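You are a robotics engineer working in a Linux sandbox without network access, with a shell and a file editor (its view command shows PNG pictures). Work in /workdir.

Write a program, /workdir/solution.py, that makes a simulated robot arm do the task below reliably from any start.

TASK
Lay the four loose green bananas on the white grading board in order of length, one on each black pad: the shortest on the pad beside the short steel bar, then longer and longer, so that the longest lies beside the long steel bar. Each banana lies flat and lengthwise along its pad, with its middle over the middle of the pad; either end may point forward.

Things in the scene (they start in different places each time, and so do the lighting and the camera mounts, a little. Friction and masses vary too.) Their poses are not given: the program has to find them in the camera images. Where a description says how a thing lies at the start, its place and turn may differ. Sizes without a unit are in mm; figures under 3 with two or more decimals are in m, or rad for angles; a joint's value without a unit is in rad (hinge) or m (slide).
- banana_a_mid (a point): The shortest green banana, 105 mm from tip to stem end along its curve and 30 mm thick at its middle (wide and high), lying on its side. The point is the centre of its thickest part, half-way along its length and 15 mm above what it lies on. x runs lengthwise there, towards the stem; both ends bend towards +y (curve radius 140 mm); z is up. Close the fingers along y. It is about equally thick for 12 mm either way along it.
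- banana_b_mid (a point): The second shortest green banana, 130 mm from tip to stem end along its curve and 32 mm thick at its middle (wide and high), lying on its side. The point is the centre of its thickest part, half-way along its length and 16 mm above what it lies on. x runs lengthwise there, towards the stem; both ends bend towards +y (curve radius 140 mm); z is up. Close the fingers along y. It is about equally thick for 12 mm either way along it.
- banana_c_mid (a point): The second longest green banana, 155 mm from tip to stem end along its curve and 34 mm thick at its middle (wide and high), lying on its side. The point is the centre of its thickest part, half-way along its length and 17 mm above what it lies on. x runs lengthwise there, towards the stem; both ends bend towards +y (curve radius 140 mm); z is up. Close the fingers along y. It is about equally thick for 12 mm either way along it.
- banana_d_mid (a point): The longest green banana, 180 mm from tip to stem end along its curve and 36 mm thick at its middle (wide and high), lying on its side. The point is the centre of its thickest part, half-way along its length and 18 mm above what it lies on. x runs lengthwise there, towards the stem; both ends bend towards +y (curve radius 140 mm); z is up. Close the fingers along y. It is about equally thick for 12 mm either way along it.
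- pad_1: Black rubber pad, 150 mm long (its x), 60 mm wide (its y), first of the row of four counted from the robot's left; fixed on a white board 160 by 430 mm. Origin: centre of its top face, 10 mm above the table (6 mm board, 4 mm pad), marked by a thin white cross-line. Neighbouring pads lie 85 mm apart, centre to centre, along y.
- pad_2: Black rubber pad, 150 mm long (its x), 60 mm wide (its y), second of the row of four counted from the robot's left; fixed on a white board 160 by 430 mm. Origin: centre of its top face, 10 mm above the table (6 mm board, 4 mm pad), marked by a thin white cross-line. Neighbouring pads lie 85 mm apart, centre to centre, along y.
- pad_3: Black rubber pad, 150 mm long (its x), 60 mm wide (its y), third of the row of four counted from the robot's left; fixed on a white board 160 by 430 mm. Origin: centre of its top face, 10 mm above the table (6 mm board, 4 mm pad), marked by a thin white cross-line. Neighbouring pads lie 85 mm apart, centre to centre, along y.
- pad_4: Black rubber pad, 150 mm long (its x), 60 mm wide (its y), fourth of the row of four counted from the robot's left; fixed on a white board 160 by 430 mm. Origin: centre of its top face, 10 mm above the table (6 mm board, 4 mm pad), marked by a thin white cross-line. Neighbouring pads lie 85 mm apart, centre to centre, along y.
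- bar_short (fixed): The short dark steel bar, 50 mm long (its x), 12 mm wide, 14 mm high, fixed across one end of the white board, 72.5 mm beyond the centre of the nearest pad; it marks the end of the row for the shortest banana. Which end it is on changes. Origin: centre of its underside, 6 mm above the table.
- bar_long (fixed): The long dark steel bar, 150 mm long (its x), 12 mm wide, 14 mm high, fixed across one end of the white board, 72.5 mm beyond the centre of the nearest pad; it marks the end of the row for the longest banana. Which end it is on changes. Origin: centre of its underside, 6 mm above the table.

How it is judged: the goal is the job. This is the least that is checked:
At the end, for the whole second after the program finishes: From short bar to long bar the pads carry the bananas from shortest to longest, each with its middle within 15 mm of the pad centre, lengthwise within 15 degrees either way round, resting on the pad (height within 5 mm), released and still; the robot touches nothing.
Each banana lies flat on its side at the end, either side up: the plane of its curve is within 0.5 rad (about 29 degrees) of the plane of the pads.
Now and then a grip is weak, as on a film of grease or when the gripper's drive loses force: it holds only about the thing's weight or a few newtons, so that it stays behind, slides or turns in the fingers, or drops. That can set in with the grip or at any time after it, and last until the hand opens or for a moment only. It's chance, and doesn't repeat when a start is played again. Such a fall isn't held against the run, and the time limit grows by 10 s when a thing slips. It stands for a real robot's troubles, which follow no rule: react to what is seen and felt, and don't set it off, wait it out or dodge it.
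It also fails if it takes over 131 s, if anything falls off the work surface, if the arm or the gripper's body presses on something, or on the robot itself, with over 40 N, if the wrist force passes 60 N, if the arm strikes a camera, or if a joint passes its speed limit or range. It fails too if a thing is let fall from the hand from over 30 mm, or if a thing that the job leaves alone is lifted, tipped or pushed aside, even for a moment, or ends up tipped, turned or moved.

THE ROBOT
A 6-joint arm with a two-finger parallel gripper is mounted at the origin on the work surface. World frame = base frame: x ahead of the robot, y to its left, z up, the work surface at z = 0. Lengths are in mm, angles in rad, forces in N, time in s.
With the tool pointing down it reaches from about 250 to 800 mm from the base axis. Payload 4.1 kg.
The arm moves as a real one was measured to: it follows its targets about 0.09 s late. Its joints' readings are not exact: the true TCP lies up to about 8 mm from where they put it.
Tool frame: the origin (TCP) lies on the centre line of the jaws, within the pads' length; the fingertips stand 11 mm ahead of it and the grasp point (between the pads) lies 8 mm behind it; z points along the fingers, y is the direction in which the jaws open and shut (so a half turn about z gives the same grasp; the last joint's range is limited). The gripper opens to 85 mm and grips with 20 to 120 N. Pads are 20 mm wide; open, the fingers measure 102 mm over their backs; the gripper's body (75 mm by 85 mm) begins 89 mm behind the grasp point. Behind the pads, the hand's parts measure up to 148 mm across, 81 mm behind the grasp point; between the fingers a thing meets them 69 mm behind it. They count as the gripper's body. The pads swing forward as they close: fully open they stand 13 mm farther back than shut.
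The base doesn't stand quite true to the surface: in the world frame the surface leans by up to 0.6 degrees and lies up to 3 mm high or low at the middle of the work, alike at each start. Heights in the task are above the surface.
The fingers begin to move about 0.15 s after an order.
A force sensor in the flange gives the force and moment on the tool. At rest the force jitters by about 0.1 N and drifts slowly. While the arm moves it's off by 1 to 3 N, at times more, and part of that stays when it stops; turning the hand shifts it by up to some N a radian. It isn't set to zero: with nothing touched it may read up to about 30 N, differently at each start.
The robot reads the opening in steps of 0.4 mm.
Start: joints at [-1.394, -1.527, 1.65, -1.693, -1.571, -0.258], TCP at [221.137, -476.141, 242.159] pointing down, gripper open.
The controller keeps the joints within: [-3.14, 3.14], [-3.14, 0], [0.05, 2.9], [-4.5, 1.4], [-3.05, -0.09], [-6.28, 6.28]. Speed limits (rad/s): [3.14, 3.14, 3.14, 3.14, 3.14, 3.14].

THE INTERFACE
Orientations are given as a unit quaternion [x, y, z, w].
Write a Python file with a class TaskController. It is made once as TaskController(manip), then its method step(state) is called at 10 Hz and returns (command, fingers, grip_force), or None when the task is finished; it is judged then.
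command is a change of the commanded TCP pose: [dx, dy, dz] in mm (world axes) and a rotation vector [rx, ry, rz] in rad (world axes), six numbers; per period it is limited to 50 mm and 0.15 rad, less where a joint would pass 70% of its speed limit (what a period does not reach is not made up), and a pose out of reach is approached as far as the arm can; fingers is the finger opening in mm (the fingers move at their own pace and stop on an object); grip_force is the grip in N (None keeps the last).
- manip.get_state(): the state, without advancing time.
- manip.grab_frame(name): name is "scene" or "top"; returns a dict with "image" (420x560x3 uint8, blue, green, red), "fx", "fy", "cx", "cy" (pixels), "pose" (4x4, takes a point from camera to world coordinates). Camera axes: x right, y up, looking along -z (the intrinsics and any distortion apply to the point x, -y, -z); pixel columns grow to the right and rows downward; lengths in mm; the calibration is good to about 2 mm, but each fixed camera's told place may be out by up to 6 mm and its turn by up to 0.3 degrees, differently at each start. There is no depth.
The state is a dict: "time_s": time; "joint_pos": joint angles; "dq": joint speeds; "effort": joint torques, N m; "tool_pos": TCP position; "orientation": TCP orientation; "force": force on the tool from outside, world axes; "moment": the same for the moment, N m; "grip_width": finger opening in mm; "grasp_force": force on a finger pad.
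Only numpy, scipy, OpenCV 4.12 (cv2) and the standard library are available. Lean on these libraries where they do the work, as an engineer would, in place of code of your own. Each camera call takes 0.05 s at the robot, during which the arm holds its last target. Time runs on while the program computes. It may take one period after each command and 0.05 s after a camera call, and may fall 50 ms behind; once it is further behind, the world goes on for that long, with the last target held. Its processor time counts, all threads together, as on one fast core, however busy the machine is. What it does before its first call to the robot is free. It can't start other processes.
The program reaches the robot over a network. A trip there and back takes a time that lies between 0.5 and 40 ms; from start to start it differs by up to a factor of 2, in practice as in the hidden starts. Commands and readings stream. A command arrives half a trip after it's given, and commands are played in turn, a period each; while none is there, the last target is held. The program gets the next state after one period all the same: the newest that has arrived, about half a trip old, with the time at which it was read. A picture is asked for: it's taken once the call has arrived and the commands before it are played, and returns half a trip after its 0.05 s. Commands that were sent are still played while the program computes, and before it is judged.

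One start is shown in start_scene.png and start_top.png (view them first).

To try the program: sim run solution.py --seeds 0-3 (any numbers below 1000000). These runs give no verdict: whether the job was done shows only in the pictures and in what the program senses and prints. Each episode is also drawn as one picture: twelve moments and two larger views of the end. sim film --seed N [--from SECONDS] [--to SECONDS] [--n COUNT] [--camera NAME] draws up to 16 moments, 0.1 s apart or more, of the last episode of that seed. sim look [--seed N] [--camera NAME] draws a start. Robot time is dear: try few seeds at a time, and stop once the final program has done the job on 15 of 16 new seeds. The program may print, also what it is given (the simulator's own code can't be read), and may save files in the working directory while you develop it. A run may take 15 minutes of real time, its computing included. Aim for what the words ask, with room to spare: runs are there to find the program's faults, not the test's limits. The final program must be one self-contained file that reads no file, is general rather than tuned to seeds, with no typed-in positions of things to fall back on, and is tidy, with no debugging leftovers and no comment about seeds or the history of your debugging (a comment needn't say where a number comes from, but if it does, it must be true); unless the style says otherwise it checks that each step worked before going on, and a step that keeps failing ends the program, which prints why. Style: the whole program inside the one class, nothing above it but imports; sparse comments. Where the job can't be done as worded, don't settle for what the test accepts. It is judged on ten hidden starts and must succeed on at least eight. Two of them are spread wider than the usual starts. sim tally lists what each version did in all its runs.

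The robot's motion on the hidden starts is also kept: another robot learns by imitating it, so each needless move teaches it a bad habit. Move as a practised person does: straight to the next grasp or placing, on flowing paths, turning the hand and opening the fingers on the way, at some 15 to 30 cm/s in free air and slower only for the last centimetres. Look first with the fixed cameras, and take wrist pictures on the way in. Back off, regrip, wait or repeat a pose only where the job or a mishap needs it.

View /workdir/start_scene.png

View /workdir/start_top.png

```bash
cd /workdir; ls -la; sim --help; sim run --help; sim look --help; sim film --help; python3 -c "import cv2,scipy;print(cv2.__version__,scipy.__version__)"; nproc
```

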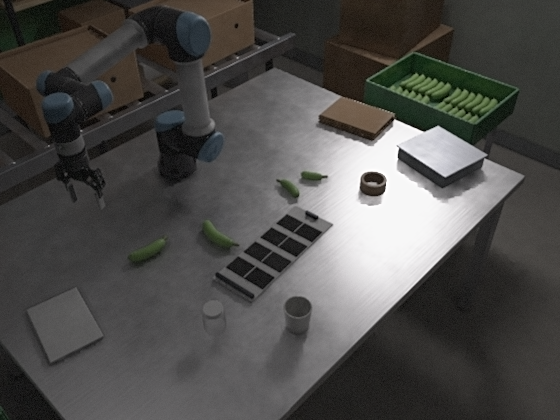

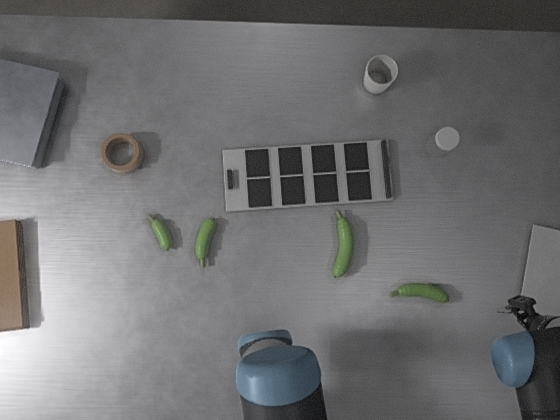

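```text
total 624
drwxr-xr-x  3 agent agent   4096 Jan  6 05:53 .
drwxr-xr-x 23 root  root    4096 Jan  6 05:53 ..
drwxr-xr-x  2 agent agent   4096 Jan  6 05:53 pics
-rw-r--r--  1 agent agent 319943 Jan  1  1970 start_scene.png
-rw-r--r--  1 agent agent 302564 Jan  1  1970 start_top.png
usage: sim [-h] {run,look,film,tally} ...

positional arguments:
  {run,look,film,tally}

options:
  -h, --help            show this help message and exit
usage: sim run [-h] [--seeds SEEDS] [--film] program

positional arguments:
  program

options:
  -h, --help     show this help message and exit
  --seeds SEEDS
  --film
usage: sim look [-h] [--seed SEED] [--camera CAMERA]

options:
  -h, --help       show this help message and exit
  --seed SEED
  --camera CAMERA
usage: sim film [-h] [--seed SEED] [--from START] [--to STOP] [--n N]
                [--camera CAMERA]

options:
  -h, --help       show this help message and exit
  --seed SEED
  --from START
  --to STOP
  --n N
  --camera CAMERA
4.12.0 1.16.1
4
```

```bash
cd /workdir; for s in 1 2 3 4 5 6; do sim look --seed $s --camera top; done; ls pics; sim tally
```

```text
picture: /workdir/pics/look_1.png
picture: /workdir/pics/look_2.png
picture: /workdir/pics/look_3.png
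picture: /workdir/pics/look_4.png
picture: /workdir/pics/look_5.png
picture: /workdir/pics/look_6.png
look_1.png
look_2.png
look_3.png
look_4.png
look_5.png
look_6.png
no runs yet
```

```bash
cd /workdir; for s in 7 8 9 10 11 12; do sim look --seed $s --camera top; done; python3 -c "
import cv2,numpy as np
im=[cv2.imread(f'pics/look_{i}.png') for i in range(1,13)]
print(im[0].shape)
cv2.imwrite('m.png',np.vstack([np.hstack(im[i:i+3]) for i in (0,3,6,9)]))"
```

View /workdir/m.png

```text
picture: /workdir/pics/look_7.png
picture: /workdir/pics/look_8.png
picture: /workdir/pics/look_9.png
picture: /workdir/pics/look_10.png
picture: /workdir/pics/look_11.png
picture: /workdir/pics/look_12.png
(420, 560, 3)
```

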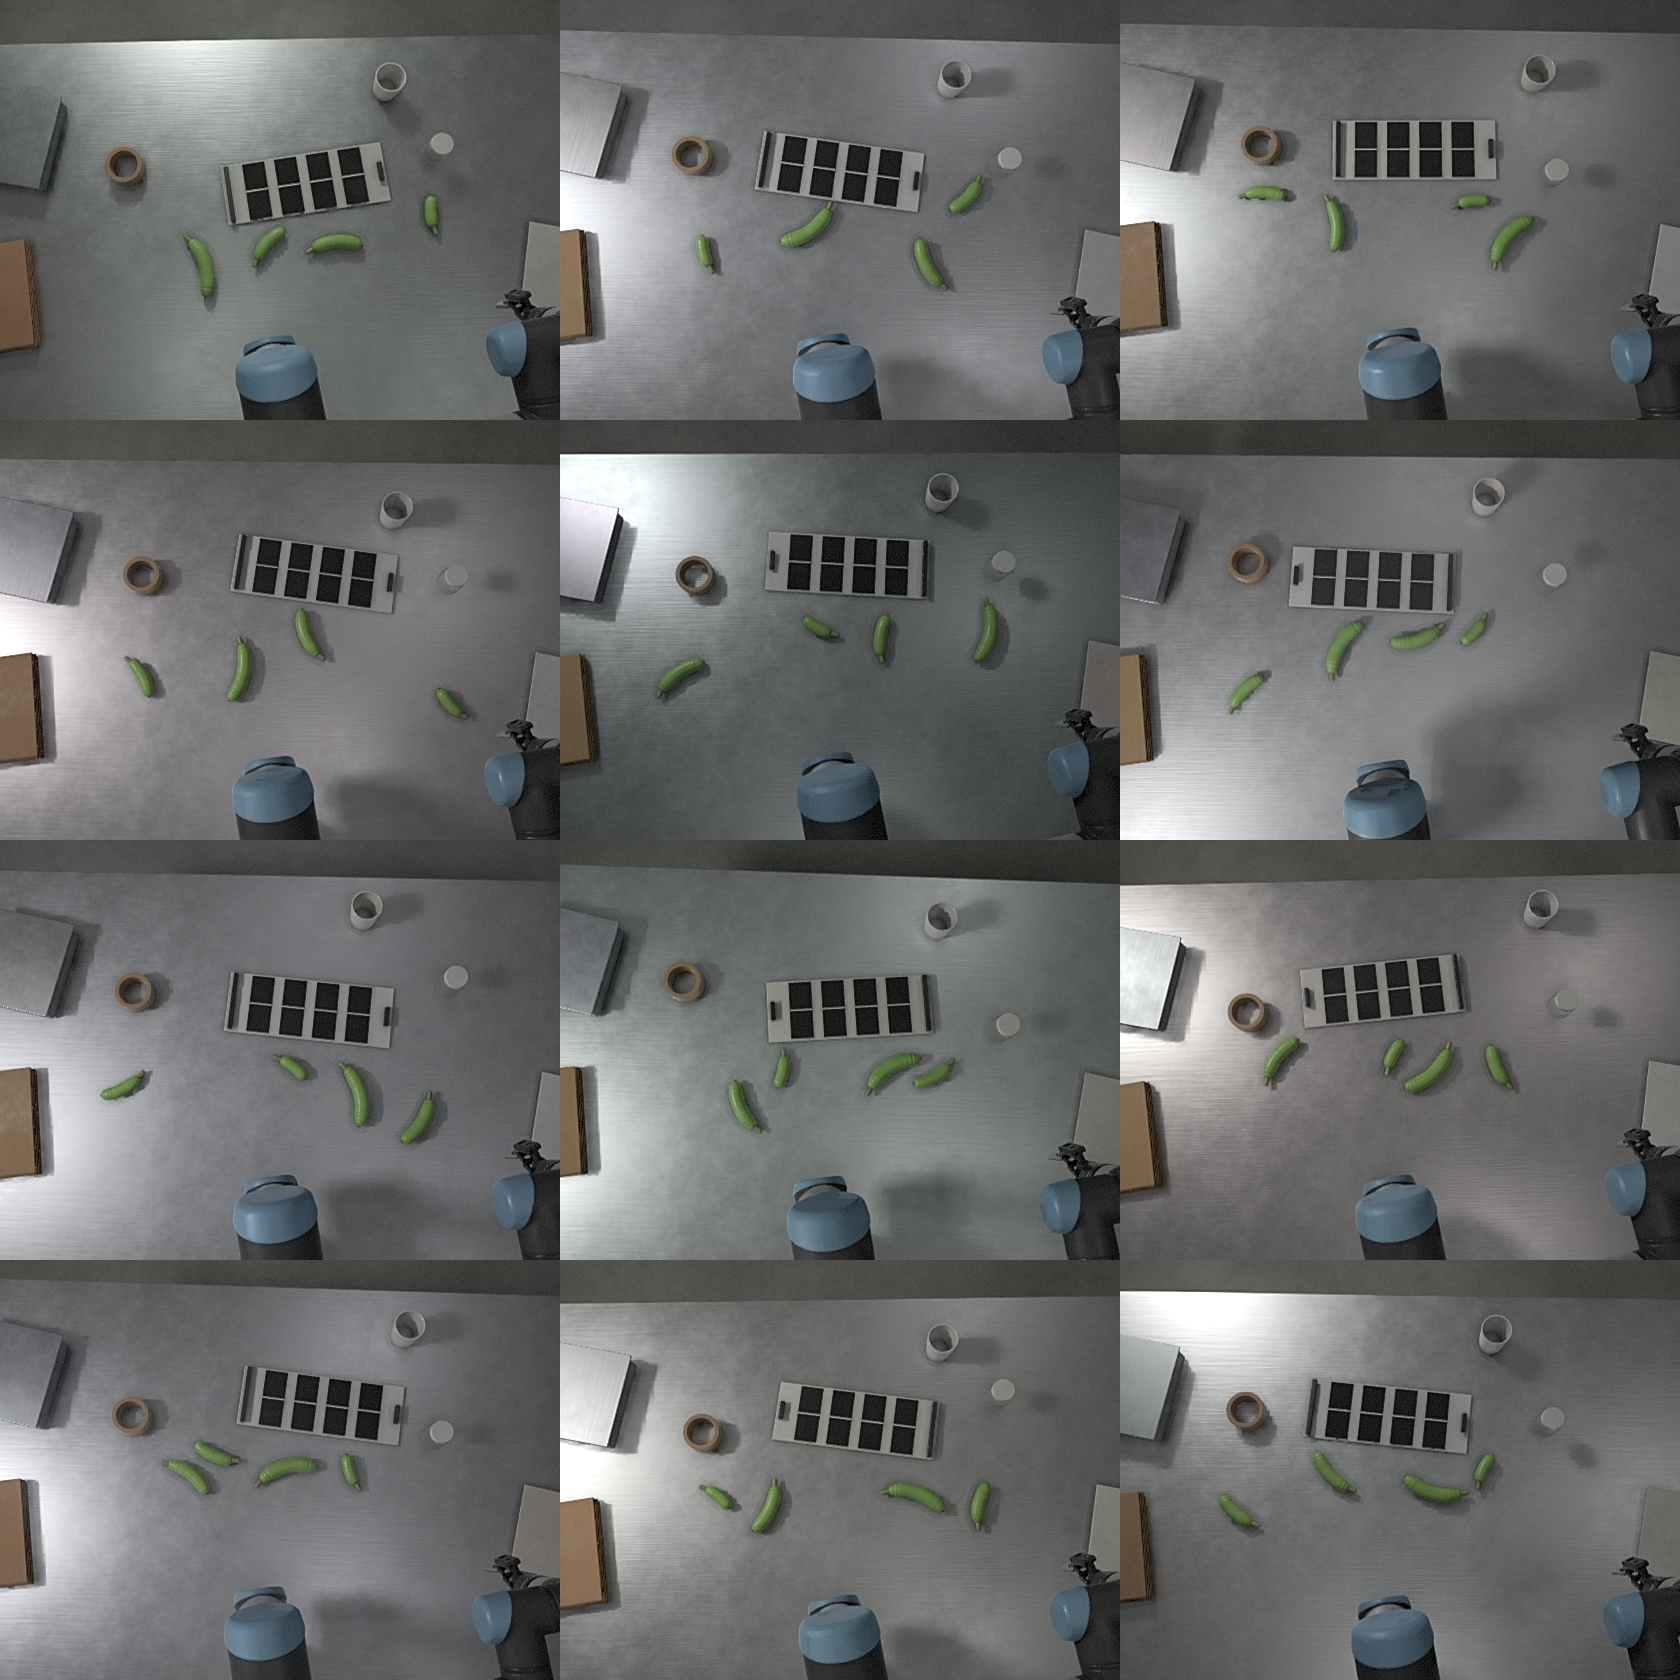

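```bash
cd /workdir; mkdir -p data; cat > probe.py <<'E'
import numpy as np, pickle, time
class TaskController:
    def __init__(s,m):
        s.m=m
    def step(s,st):
        d={n:s.m.grab_frame(n) for n in('top','scene')}
        d['top2']=s.m.grab_frame('top')
        d['st']=st
        print(st); 
        for n in('top','scene'): print({k:v for k,v in d[n].items() if k!='image'})
        import os
        pickle.dump(d,open('/workdir/data/f%d.pkl'%len(os.listdir('/workdir/data')),'wb'))
        return None
E
sim run probe.py --seeds 1-2; ls data pics
```

```text
seed 1: ran (1.46 s)
  peaks (forces smoothed over 0.04 s; joint_speed as a share of its limit): {'wrist_N': 0.02, 'joint_speed': 0.0}
  printed:
    {'time_s': 0.0, 'joint_pos': array([-1.3941  , -1.527084,  1.649604, -1.693212, -1.570788, -0.258084]), 'dq': array([-6.02632023e-04,  2.59693710e-04, -2.12893613e-03,  8.83330660e-05,
            2.33655936e-03,  2.10410322e-03]), 'effort': array([-2.15600263e-01, -2.45751266e+01, -2.29694859e+01, -2.51592687e+00,
            9.18519646e-03,  3.78862859e-03]), 'tool_pos': array([ 221.14149642, -476.14406743,  242.1498242 ]), 'orientation': array([ 8.42974250e-01, -5.37953912e-01, -3.22926764e-05, -4.11768984e-05]), 'force': array([  1.77692661, -11.59752771,  -5.22579444]), 'moment': array([0.03078128, 0.00773532, 0.00340507]), 'grasp_force': 0.0, 'grip_width': 85.46999999999998}
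    {'fx': 546.2656112335969, 'fy': 546.2656112335969, 'cx': 277.4365837172587, 'cy': 214.2351546811268, 'pose': array([[-1.99306164e-02,  9.86684913e-01, -1.61417636e-01,
             2.72341198e+02],
           [-9.99691233e-01, -2.20632778e-02, -1.14302305e-02,
             3.23112942e+00],
           [-1.48394381e-02,  1.61139984e-01,  9.86819992e-01,
             1.40375594e+03],
           [ 0.00000000e+00,  0.00000000e+00,  0.00000000e+00,
             1.00000000e+00]])}
    {'fx': 570.1825088985145, 'fy': 570.1825088985145, 'cx': 275.88132093584494, 'cy': 207.90950590446934, 'pose': array([[ 7.24349983e-01, -4.52890137e-01,  5.19814992e-01,
             1.48198071e+03],
           [ 6.89266270e-01,  4.59159438e-01, -5.60432528e-01,
            -1.04437052e+03],
           [ 1.51364049e-02,  7.64240233e-01,  6.44754027e-01,
             1.26956713e+03],
           [ 0.00000000e+00,  0.00000000e+00,  0.00000000e+00,
             1.00000000e+00]])}
seed 2: ran (1.47 s)
  peaks (forces smoothed over 0.04 s; joint_speed as a share of its limit): {'wrist_N': 0.02, 'joint_speed': 0.0}
  printed:
    {'time_s': 0.0, 'joint_pos': array([-1.394064, -1.527084,  1.649616, -1.6932  , -1.570812, -0.258072]), 'dq': array([-0.0008852 , -0.00115502,  0.00124692,  0.00100018,  0.00123863,
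           -0.00153913]), 'effort': array([-2.16483122e-01, -2.45787758e+01, -2.29716966e+01, -2.51662419e+00,
            4.98620159e-03, -3.04852457e-03]), 'tool_pos': array([ 221.15025152, -476.12976581,  242.14275633]), 'orientation': array([ 8.42980705e-01, -5.37943795e-01, -4.92501943e-05, -4.18661231e-05]), 'force': array([ -0.47491761,  -4.36692655, -17.40275779]), 'moment': array([ 0.12469493, -0.25490449,  0.06153139]), 'grasp_force': 0.0, 'grip_width': 85.46999999999998}
    {'fx': 546.2656112335969, 'fy': 546.2656112335969, 'cx': 277.4365837172587, 'cy': 214.2351546811268, 'pose': array([[ 1.44487223e-02,  9.87287002e-01, -1.58289641e-01,
             2.83767685e+02],
           [-9.99808961e-01,  1.63493624e-02,  1.07116987e-02,
             2.01317127e+01],
           [ 1.31634556e-02,  1.58104631e-01,  9.87334619e-01,
             1.40924310e+03],
           [ 0.00000000e+00,  0.00000000e+00,  0.00000000e+00,
             1.00000000e+00]])}
    {'fx': 570.1825088985145, 'fy': 570.1825088985145, 'cx': 275.88132093584494, 'cy': 207.90950590446934, 'pose': array([[ 7.22827963e-01, -4.50438076e-01,  5.24047017e-01,
             1.49848253e+03],
           [ 6.90949078e-01,  4.82575879e-01, -5.38247056e-01,
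            -1.01704604e+03],
           [-1.04454819e-02,  7.51149826e-01,  6.60049113e-01,
             1.29399809e+03],
           [ 0.00000000e+00,  0.00000000e+00,  0.00000000e+00,
             1.00000000e+00]])}
2 run
data:
f0.pkl
f1.pkl

pics:
look_1.png
look_10.png
look_11.png
look_12.png
look_2.png
look_3.png
look_4.png
look_5.png
look_6.png
look_7.png
look_8.png
look_9.png
```

```bash
cd /workdir; cat > rect.py <<'E'
import numpy as np,cv2,pickle
def proj(f,P):
    T=f['pose'];c=(P-T[:3,3])@T[:3,:3]
    return np.stack([f['cx']+f['fx']*c[...,0]/-c[...,2],f['cy']+f['fy']*c[...,1]/c[...,2]],-1)
def rect(f,z,x=(250,800),y=(-480,480),r=1.):
    X,Y=np.meshgrid(np.arange(x[1],x[0],-r),np.arange(y[1],y[0],-r),indexing='ij')
    uv=proj(f,np.stack([X,Y,X*0+z],-1)).astype(np.float32)
    return cv2.remap(f['image'],uv,None,cv2.INTER_CUBIC)
if __name__=='__main__':
    o=[]
    for i in (0,1):
        d=pickle.load(open(f'data/f{i}.pkl','rb'))
        o.append(np.hstack([rect(d['top'],12),rect(d['scene'],12)]))
    cv2.imwrite('m.png',np.vstack(o))
    d=pickle.load(open(f'data/f0.pkl','rb'))
    cv2.imwrite('m2.png',cv2.resize(d['top']['image'][130:310,170:450],None,fx=6,fy=6,interpolation=cv2.INTER_NEAREST))
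E
python3 rect.py
```

View /workdir/m.png

View /workdir/m2.png

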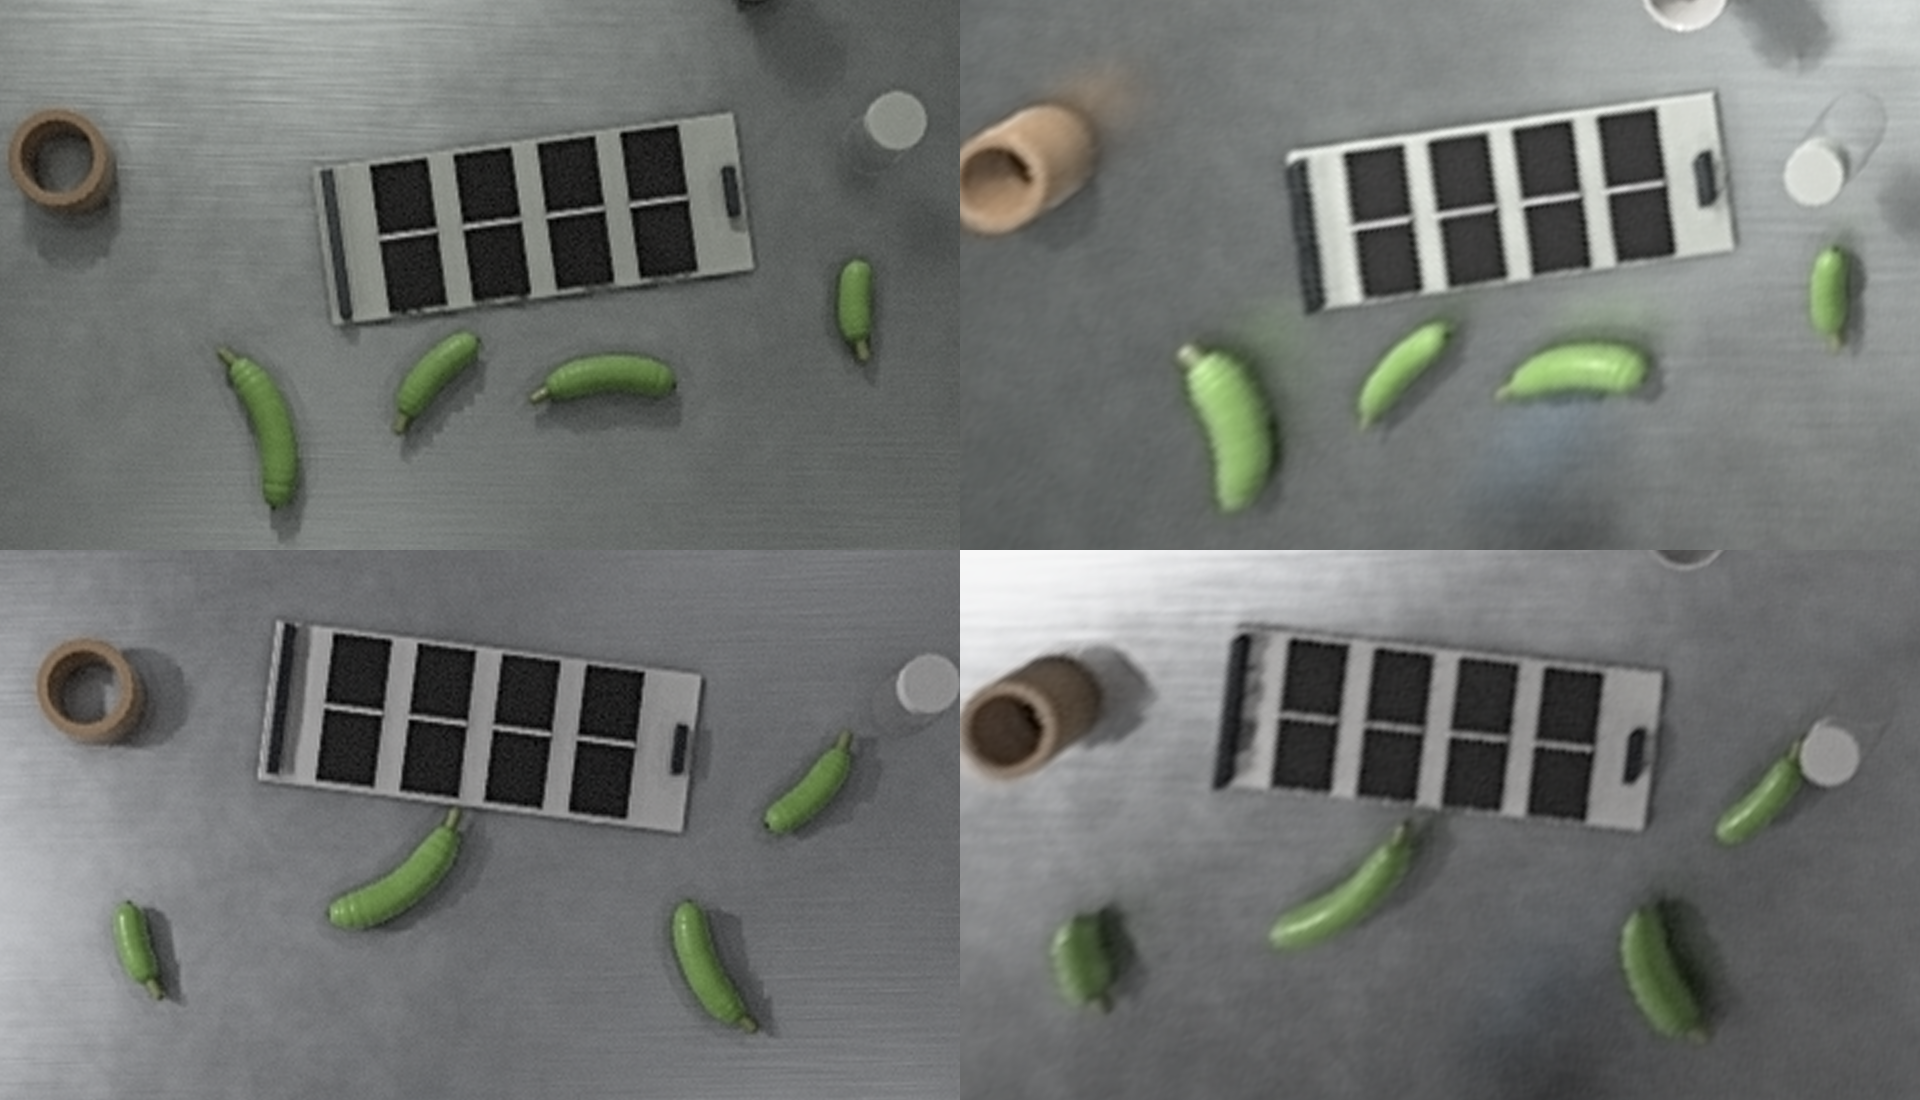

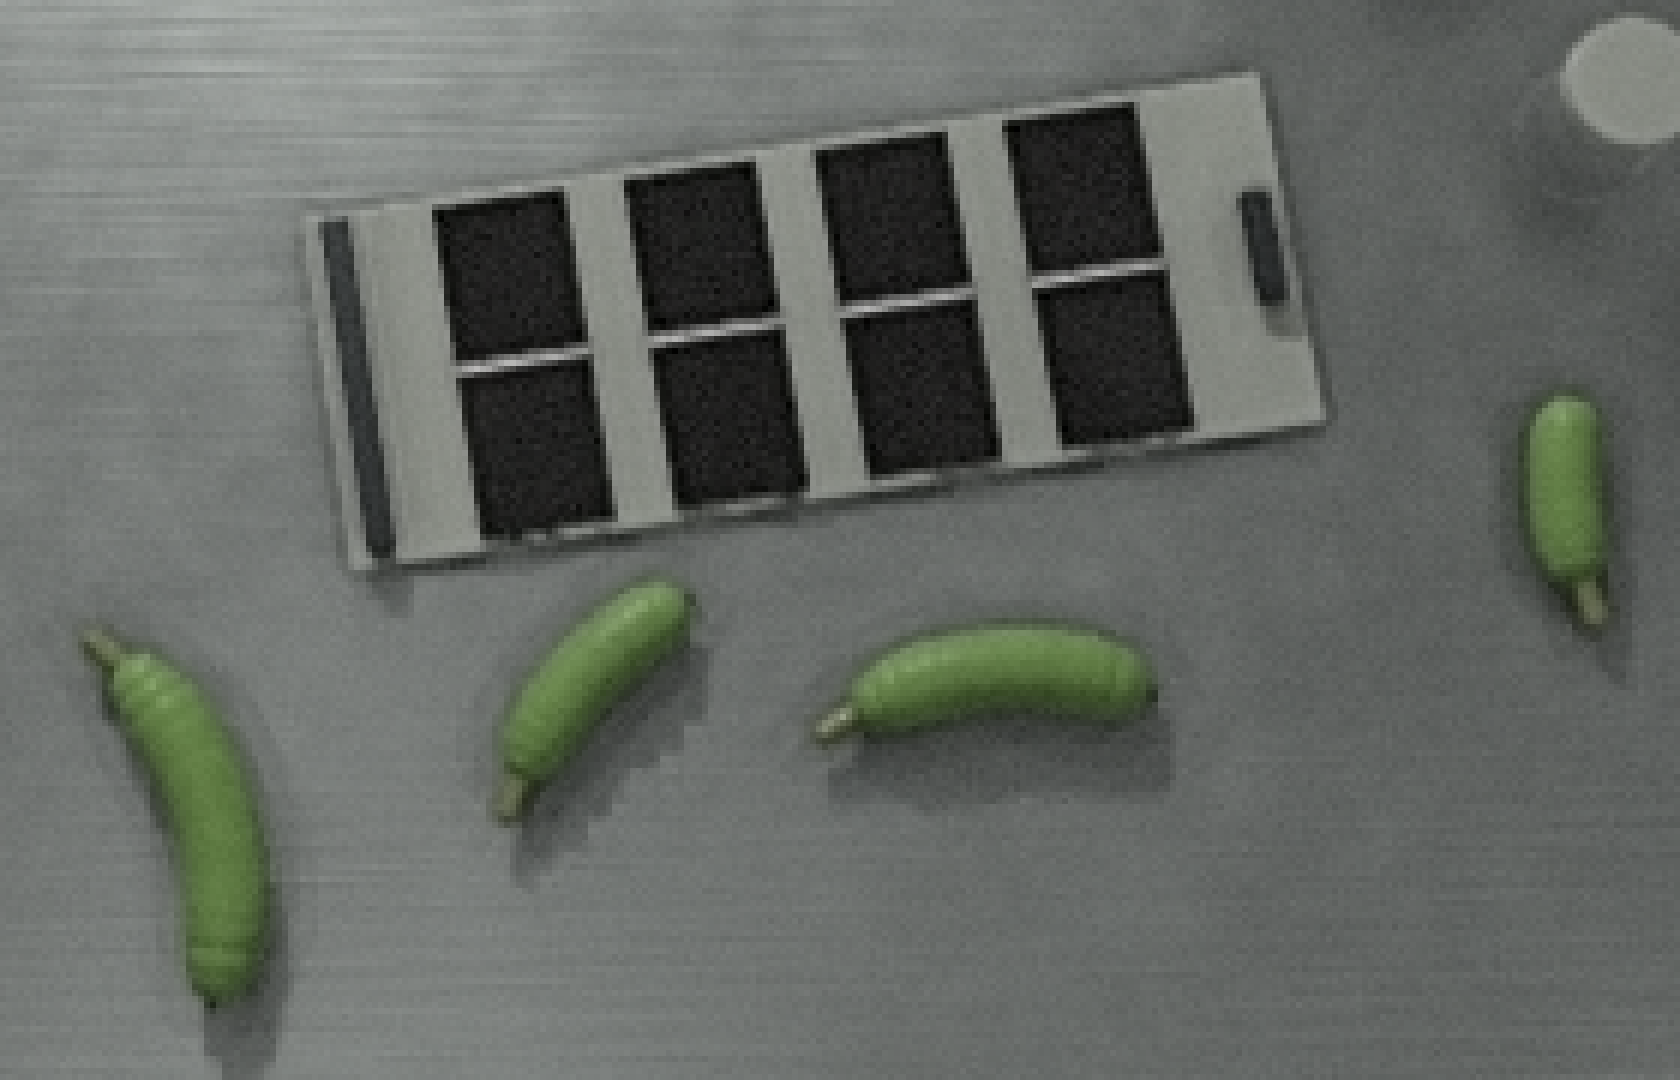

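```bash
cd /workdir; cat > t1.py <<'E'
import numpy as np,cv2,pickle
from rect import *
o=[]
for i in (0,1):
  d=pickle.load(open(f'data/f{i}.pkl','rb'))
  row=[]
  for n in('top','scene'):
    im=d[n]['image'].astype(np.float32);b,g,r=cv2.split(im)
    a=(2*g-r-b)/(g+20)
    row.append(np.clip(a*255+50,0,255).astype(np.uint8))
  o.append(np.hstack(row))
cv2.imwrite('m.png',cv2.resize(np.vstack(o),None,fx=1.7,fy=1.7,interpolation=cv2.INTER_NEAREST))
d=pickle.load(open(f'data/f0.pkl','rb'))
im=d['top']['image']
print(im[243,326:368:2].tolist()); print(im[230:258,336].tolist()); print(im[192:238,433].tolist())
print((im.astype(float)-d['top2']['image']).std())
q=d['st']['joint_pos']
T=np.eye(4);T[:2,:2]*=-1
for qi,a,dd,al in zip(q,[0,-425,-392.2,0,0,0],[162.5,0,0,133.3,99.7,99.6],[np.pi/2,0,0,np.pi/2,-np.pi/2,0]):
    c,s,ca,sa=np.cos(qi),np.sin(qi),np.cos(al),np.sin(al)
    T=T@np.array([[c,-s*ca,s*sa,a*c],[s,c*ca,-c*sa,a*s],[0,sa,ca,dd],[0,0,0,1]]);print(T[:3,3].round(1))
print(T.round(3))
from scipy.spatial.transform import Rotation as R
print(R.from_quat(d['st']['orientation']).as_matrix().round(3))
E
python3 t1.py
```

View /workdir/m.png

```text
[[71, 121, 96], [66, 115, 90], [61, 109, 85], [63, 109, 86], [62, 108, 85], [52, 98, 75], [49, 94, 72], [57, 102, 80], [52, 97, 75], [50, 95, 72], [50, 96, 74], [54, 101, 77], [54, 102, 78], [67, 115, 91], [58, 107, 83], [66, 115, 91], [57, 102, 79], [58, 91, 74], [72, 88, 78], [89, 93, 89], [100, 103, 99]]
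[[100, 103, 99], [91, 95, 91], [92, 100, 94], [70, 85, 76], [77, 103, 88], [96, 133, 113], [93, 139, 115], [83, 135, 109], [81, 136, 108], [72, 127, 99], [69, 122, 95], [68, 120, 94], [63, 112, 88], [52, 98, 75], [43, 85, 64], [37, 74, 55], [45, 75, 59], [42, 65, 53], [37, 53, 44], [41, 50, 44], [55, 61, 56], [60, 63, 60], [58, 61, 58], [73, 76, 73], [75, 78, 75], [77, 80, 77], [84, 87, 84], [79, 82, 78]]
[[85, 88, 84], [83, 88, 83], [70, 79, 73], [60, 76, 66], [60, 85, 71], [92, 126, 108], [82, 123, 102], [75, 122, 98], [69, 119, 94], [64, 115, 89], [64, 115, 90], [65, 116, 91], [65, 116, 91], [63, 113, 88], [62, 112, 87], [63, 113, 88], [62, 112, 87], [59, 109, 84], [67, 117, 93], [57, 108, 83], [65, 115, 90], [63, 115, 89], [64, 116, 90], [64, 116, 90], [66, 118, 92], [56, 107, 82], [68, 119, 93], [65, 115, 90], [67, 116, 91], [62, 110, 86], [65, 111, 88], [61, 103, 82], [46, 85, 66], [41, 76, 60], [42, 73, 60], [59, 87, 76], [73, 99, 90], [69, 92, 86], [61, 83, 77], [49, 69, 63], [50, 66, 62], [44, 57, 53], [52, 61, 57], [54, 61, 57], [72, 77, 74], [84, 87, 84]]
3.5379535022128707
[  0.    0.  162.5]
[  3.3 -18.3 587.1]
[  71.7 -401.5  539.2]
[ 202.9 -378.1  539.2]
[ 220.4 -476.2  539.2]
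[ 220.4 -476.2  439.6]
[[-9.07000e-01 -4.21000e-01 -0.00000e+00  2.20437e+02]
 [-4.21000e-01  9.07000e-01  0.00000e+00 -4.76188e+02]
 [-0.00000e+00  0.00000e+00 -1.00000e+00  4.39551e+02]
 [ 0.00000e+00  0.00000e+00  0.00000e+00  1.00000e+00]]
[[ 0.421 -0.907 -0.   ]
 [-0.907 -0.421  0.   ]
 [-0.    -0.    -1.   ]]
```

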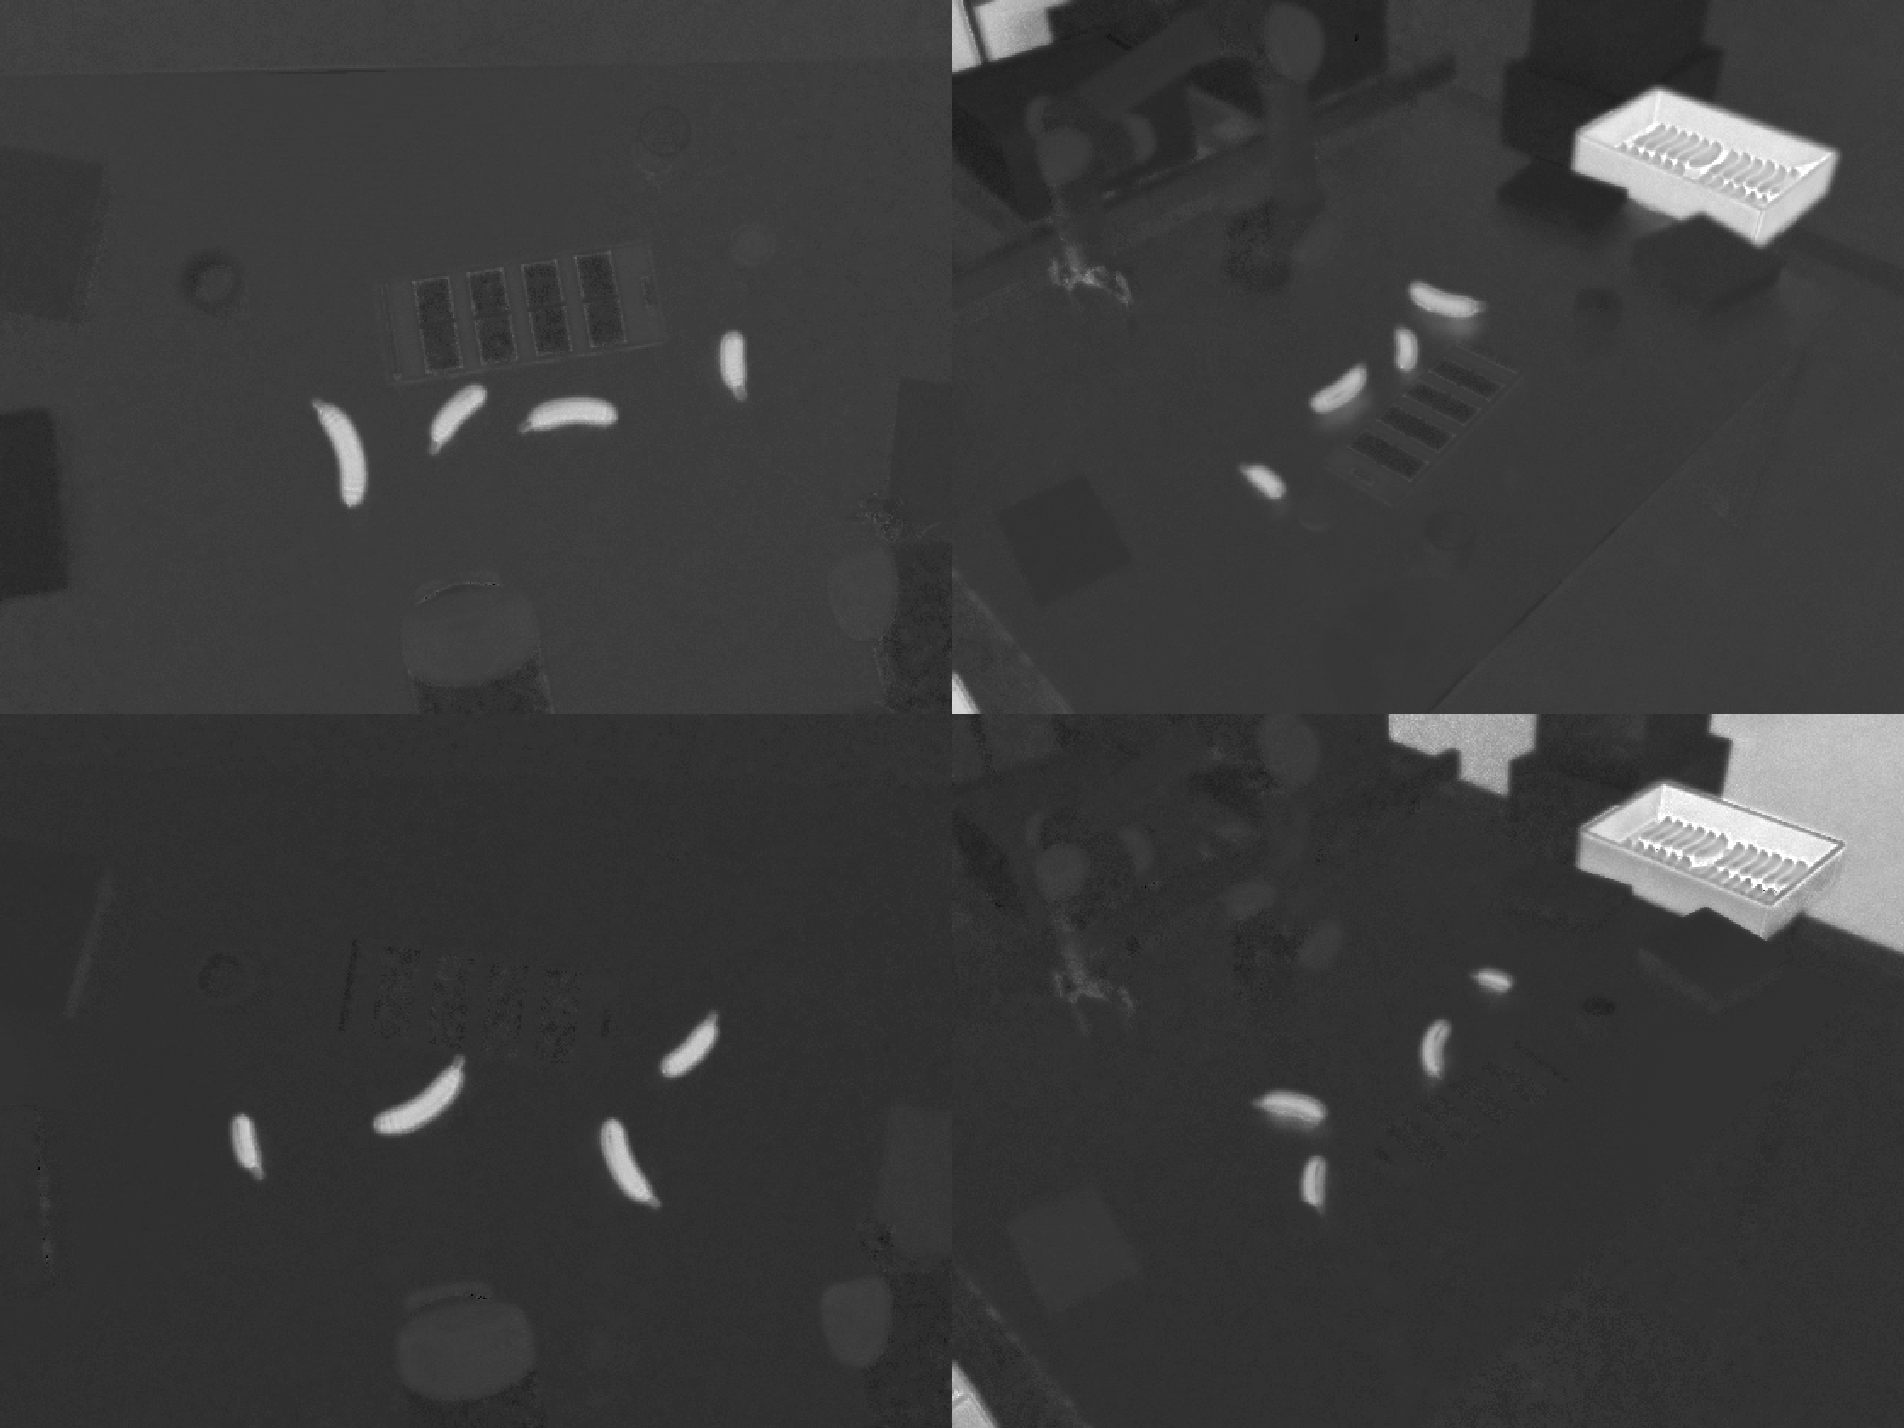

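```bash
cd /workdir; cat > t2.py <<'E'
import numpy as np,cv2,pickle
from rect import *
from scipy.optimize import least_squares
rows=[]
for i in (0,1):
  d=pickle.load(open(f'data/f{i}.pkl','rb'));f=dict(d['top']);f['image']=(f['image'].astype(np.float32)+d['top2']['image'])/2
  im=rect(f,17);b,g,r=cv2.split(im);a=(2*g-r-b)/(g+20);a-=np.median(a)
  n,l,s,c=cv2.connectedComponentsWithStats((a>.27).astype(np.uint8))
  for k,L in zip(np.argsort(-s[:,4])[1:5],(180,155,130,105)):
    P=np.argwhere(l==k).astype(float);m=P.mean(0);u=np.linalg.svd(P-m,full_matrices=False)[2][1]
    c=min((least_squares(lambda c:np.linalg.norm(P-c,axis=1)-140,m+sg*140*u) for sg in(1,-1)),key=lambda r:r.cost).x
    t0=np.arctan2(*(m-c)[::-1]);S,Tt=np.meshgrid(np.arange(-100,100,.2),np.arange(-22,22,.2))
    th=t0-S/140
    mx,my=(c[1]+(140+Tt)*np.sin(th)).astype('f'),(c[0]+(140+Tt)*np.cos(th)).astype('f')
    o=cv2.remap(im,mx,my,cv2.INTER_CUBIC);o2=cv2.remap(a,mx,my,cv2.INTER_CUBIC)
    w=(o2>.27).sum(0)*.2;print(L,s[k,4],w[::25].round(0).astype(int).tolist())
    o=np.hstack([o*1.5,np.dstack([o2*400]*3)]);o[::1,::50][:15]=255;o[:,500]=255
    rows.append(o)
cv2.imwrite('m.png',np.clip(np.vstack(rows),0,255))
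E
python3 t2.py
cat > probe2.py <<'E'
import numpy as np, pickle, os
from scipy.spatial.transform import Rotation as R
class TaskController:
    def __init__(s,m):
        s.m=m;s.g=s.run();s.log=[];s.fr=[]
    def step(s,st):
        s.st=st;s.log.append(st);return next(s.g,None)
    def go(s,p,w,v=300):
        p=np.array(p,float);d=p-s.p;n=int(np.linalg.norm(d)/v*15)+3;p0=s.p.copy()
        for i in range(1,n+1):
            t=i/n;q=p0+d*(3*t*t-2*t**3);yield np.r_[q-s.p,0,0,0],w,40;s.p=q
    def run(s):
        s.p=s.st['tool_pos'].copy()
        for xy in ((270,-330),(280,300)):
            yield from s.go([*xy,60],33)
            yield from s.go([*xy,26],33)
            for i in range(4): yield np.zeros(6),33,40
            f0=s.st['force'][2];out=[]
            while s.st['force'][2]-f0<5 and s.p[2]>-8:
                s.p[2]-=1;yield np.r_[0,0,-1,0,0,0],33,40
                out.append((s.p[2],s.st['tool_pos'][2],s.st['force'][2]-f0))
            for i in range(4):
                yield np.zeros(6),33,40
                out.append((s.p[2],s.st['tool_pos'][2],s.st['force'][2]-f0))
            print(xy,s.st['grip_width'],s.st['tool_pos']-s.p,np.round(out[-10:],1).tolist())
            s.fr.append((s.st,s.m.grab_frame('top'),s.m.grab_frame('scene')))
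            yield from s.go([*xy,90],33)
        pickle.dump((s.log,s.fr),open('/workdir/data/p%d.pkl'%len(os.listdir('/workdir/data')),'wb'))
E
sim run probe2.py --seeds 1-3
```

View /workdir/m.png

```text
180 5305 [0, 0, 0, 3, 9, 19, 23, 30, 31, 33, 35, 36, 37, 36, 37, 38, 38, 37, 37, 37, 37, 37, 37, 37, 37, 36, 36, 37, 36, 36, 35, 34, 31, 30, 27, 20, 7, 0, 0, 0]
155 4310 [0, 0, 0, 0, 0, 0, 1, 12, 21, 28, 31, 34, 35, 35, 35, 36, 36, 36, 35, 36, 36, 37, 37, 37, 37, 36, 36, 36, 36, 34, 31, 29, 22, 10, 0, 0, 0, 0, 0, 0]
130 3288 [0, 0, 0, 0, 0, 0, 0, 0, 3, 7, 19, 24, 27, 31, 33, 34, 34, 34, 34, 34, 33, 34, 33, 34, 33, 33, 33, 32, 30, 27, 19, 5, 0, 0, 0, 0, 0, 0, 0, 0]
105 2632 [0, 0, 0, 0, 0, 0, 0, 0, 0, 0, 0, 3, 19, 24, 28, 32, 34, 35, 35, 36, 35, 35, 35, 35, 35, 33, 31, 27, 14, 0, 0, 0, 0, 0, 0, 0, 0, 0, 0, 0]
180 5631 [0, 0, 2, 4, 11, 20, 25, 31, 32, 34, 38, 37, 38, 39, 39, 38, 39, 39, 39, 40, 39, 39, 41, 38, 41, 41, 41, 41, 39, 39, 37, 35, 34, 31, 28, 22, 10, 0, 0, 0]
155 4596 [0, 0, 0, 0, 0, 2, 11, 16, 23, 27, 30, 34, 36, 37, 38, 37, 38, 38, 38, 38, 38, 38, 38, 37, 38, 38, 37, 38, 37, 36, 35, 31, 26, 16, 0, 0, 0, 0, 0, 0]
130 3544 [0, 0, 0, 0, 0, 0, 0, 0, 6, 15, 19, 26, 30, 32, 34, 34, 35, 35, 35, 35, 35, 36, 35, 35, 35, 35, 35, 34, 32, 29, 23, 9, 0, 0, 0, 0, 0, 0, 0, 0]
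105 2344 [0, 0, 0, 0, 0, 0, 0, 0, 0, 0, 2, 7, 12, 21, 25, 28, 30, 30, 31, 33, 33, 30, 33, 32, 31, 30, 28, 23, 14, 0, 0, 0, 0, 0, 0, 0, 0, 0, 0, 0]
seed 1: stopped at 4.38 s: the force at the wrist passed 60 N (4.38 s)
  peaks (forces smoothed over 0.04 s; joint_speed as a share of its limit): {'wrist_N': 60.35, 'joint_speed': 0.2}
seed 2: stopped at 4.39 s: the force at the wrist passed 60 N (4.39 s)
  peaks (forces smoothed over 0.04 s; joint_speed as a share of its limit): {'wrist_N': 60.07, 'joint_speed': 0.2}
seed 3: stopped at 4.38 s: the force at the wrist passed 60 N (4.38 s)
  peaks (forces smoothed over 0.04 s; joint_speed as a share of its limit): {'wrist_N': 60.73, 'joint_speed': 0.2}
seed 1 drawn, picture: /workdir/pics/film_5_1.png
seed 2 drawn, picture: /workdir/pics/film_5_2.png
seed 3 drawn, picture: /workdir/pics/film_5_3.png
3 run
[ WARN:0@1.136] global loadsave.cpp:1063 imwrite_ Unsupported depth image for selected encoder is fallbacked to CV_8U.
```

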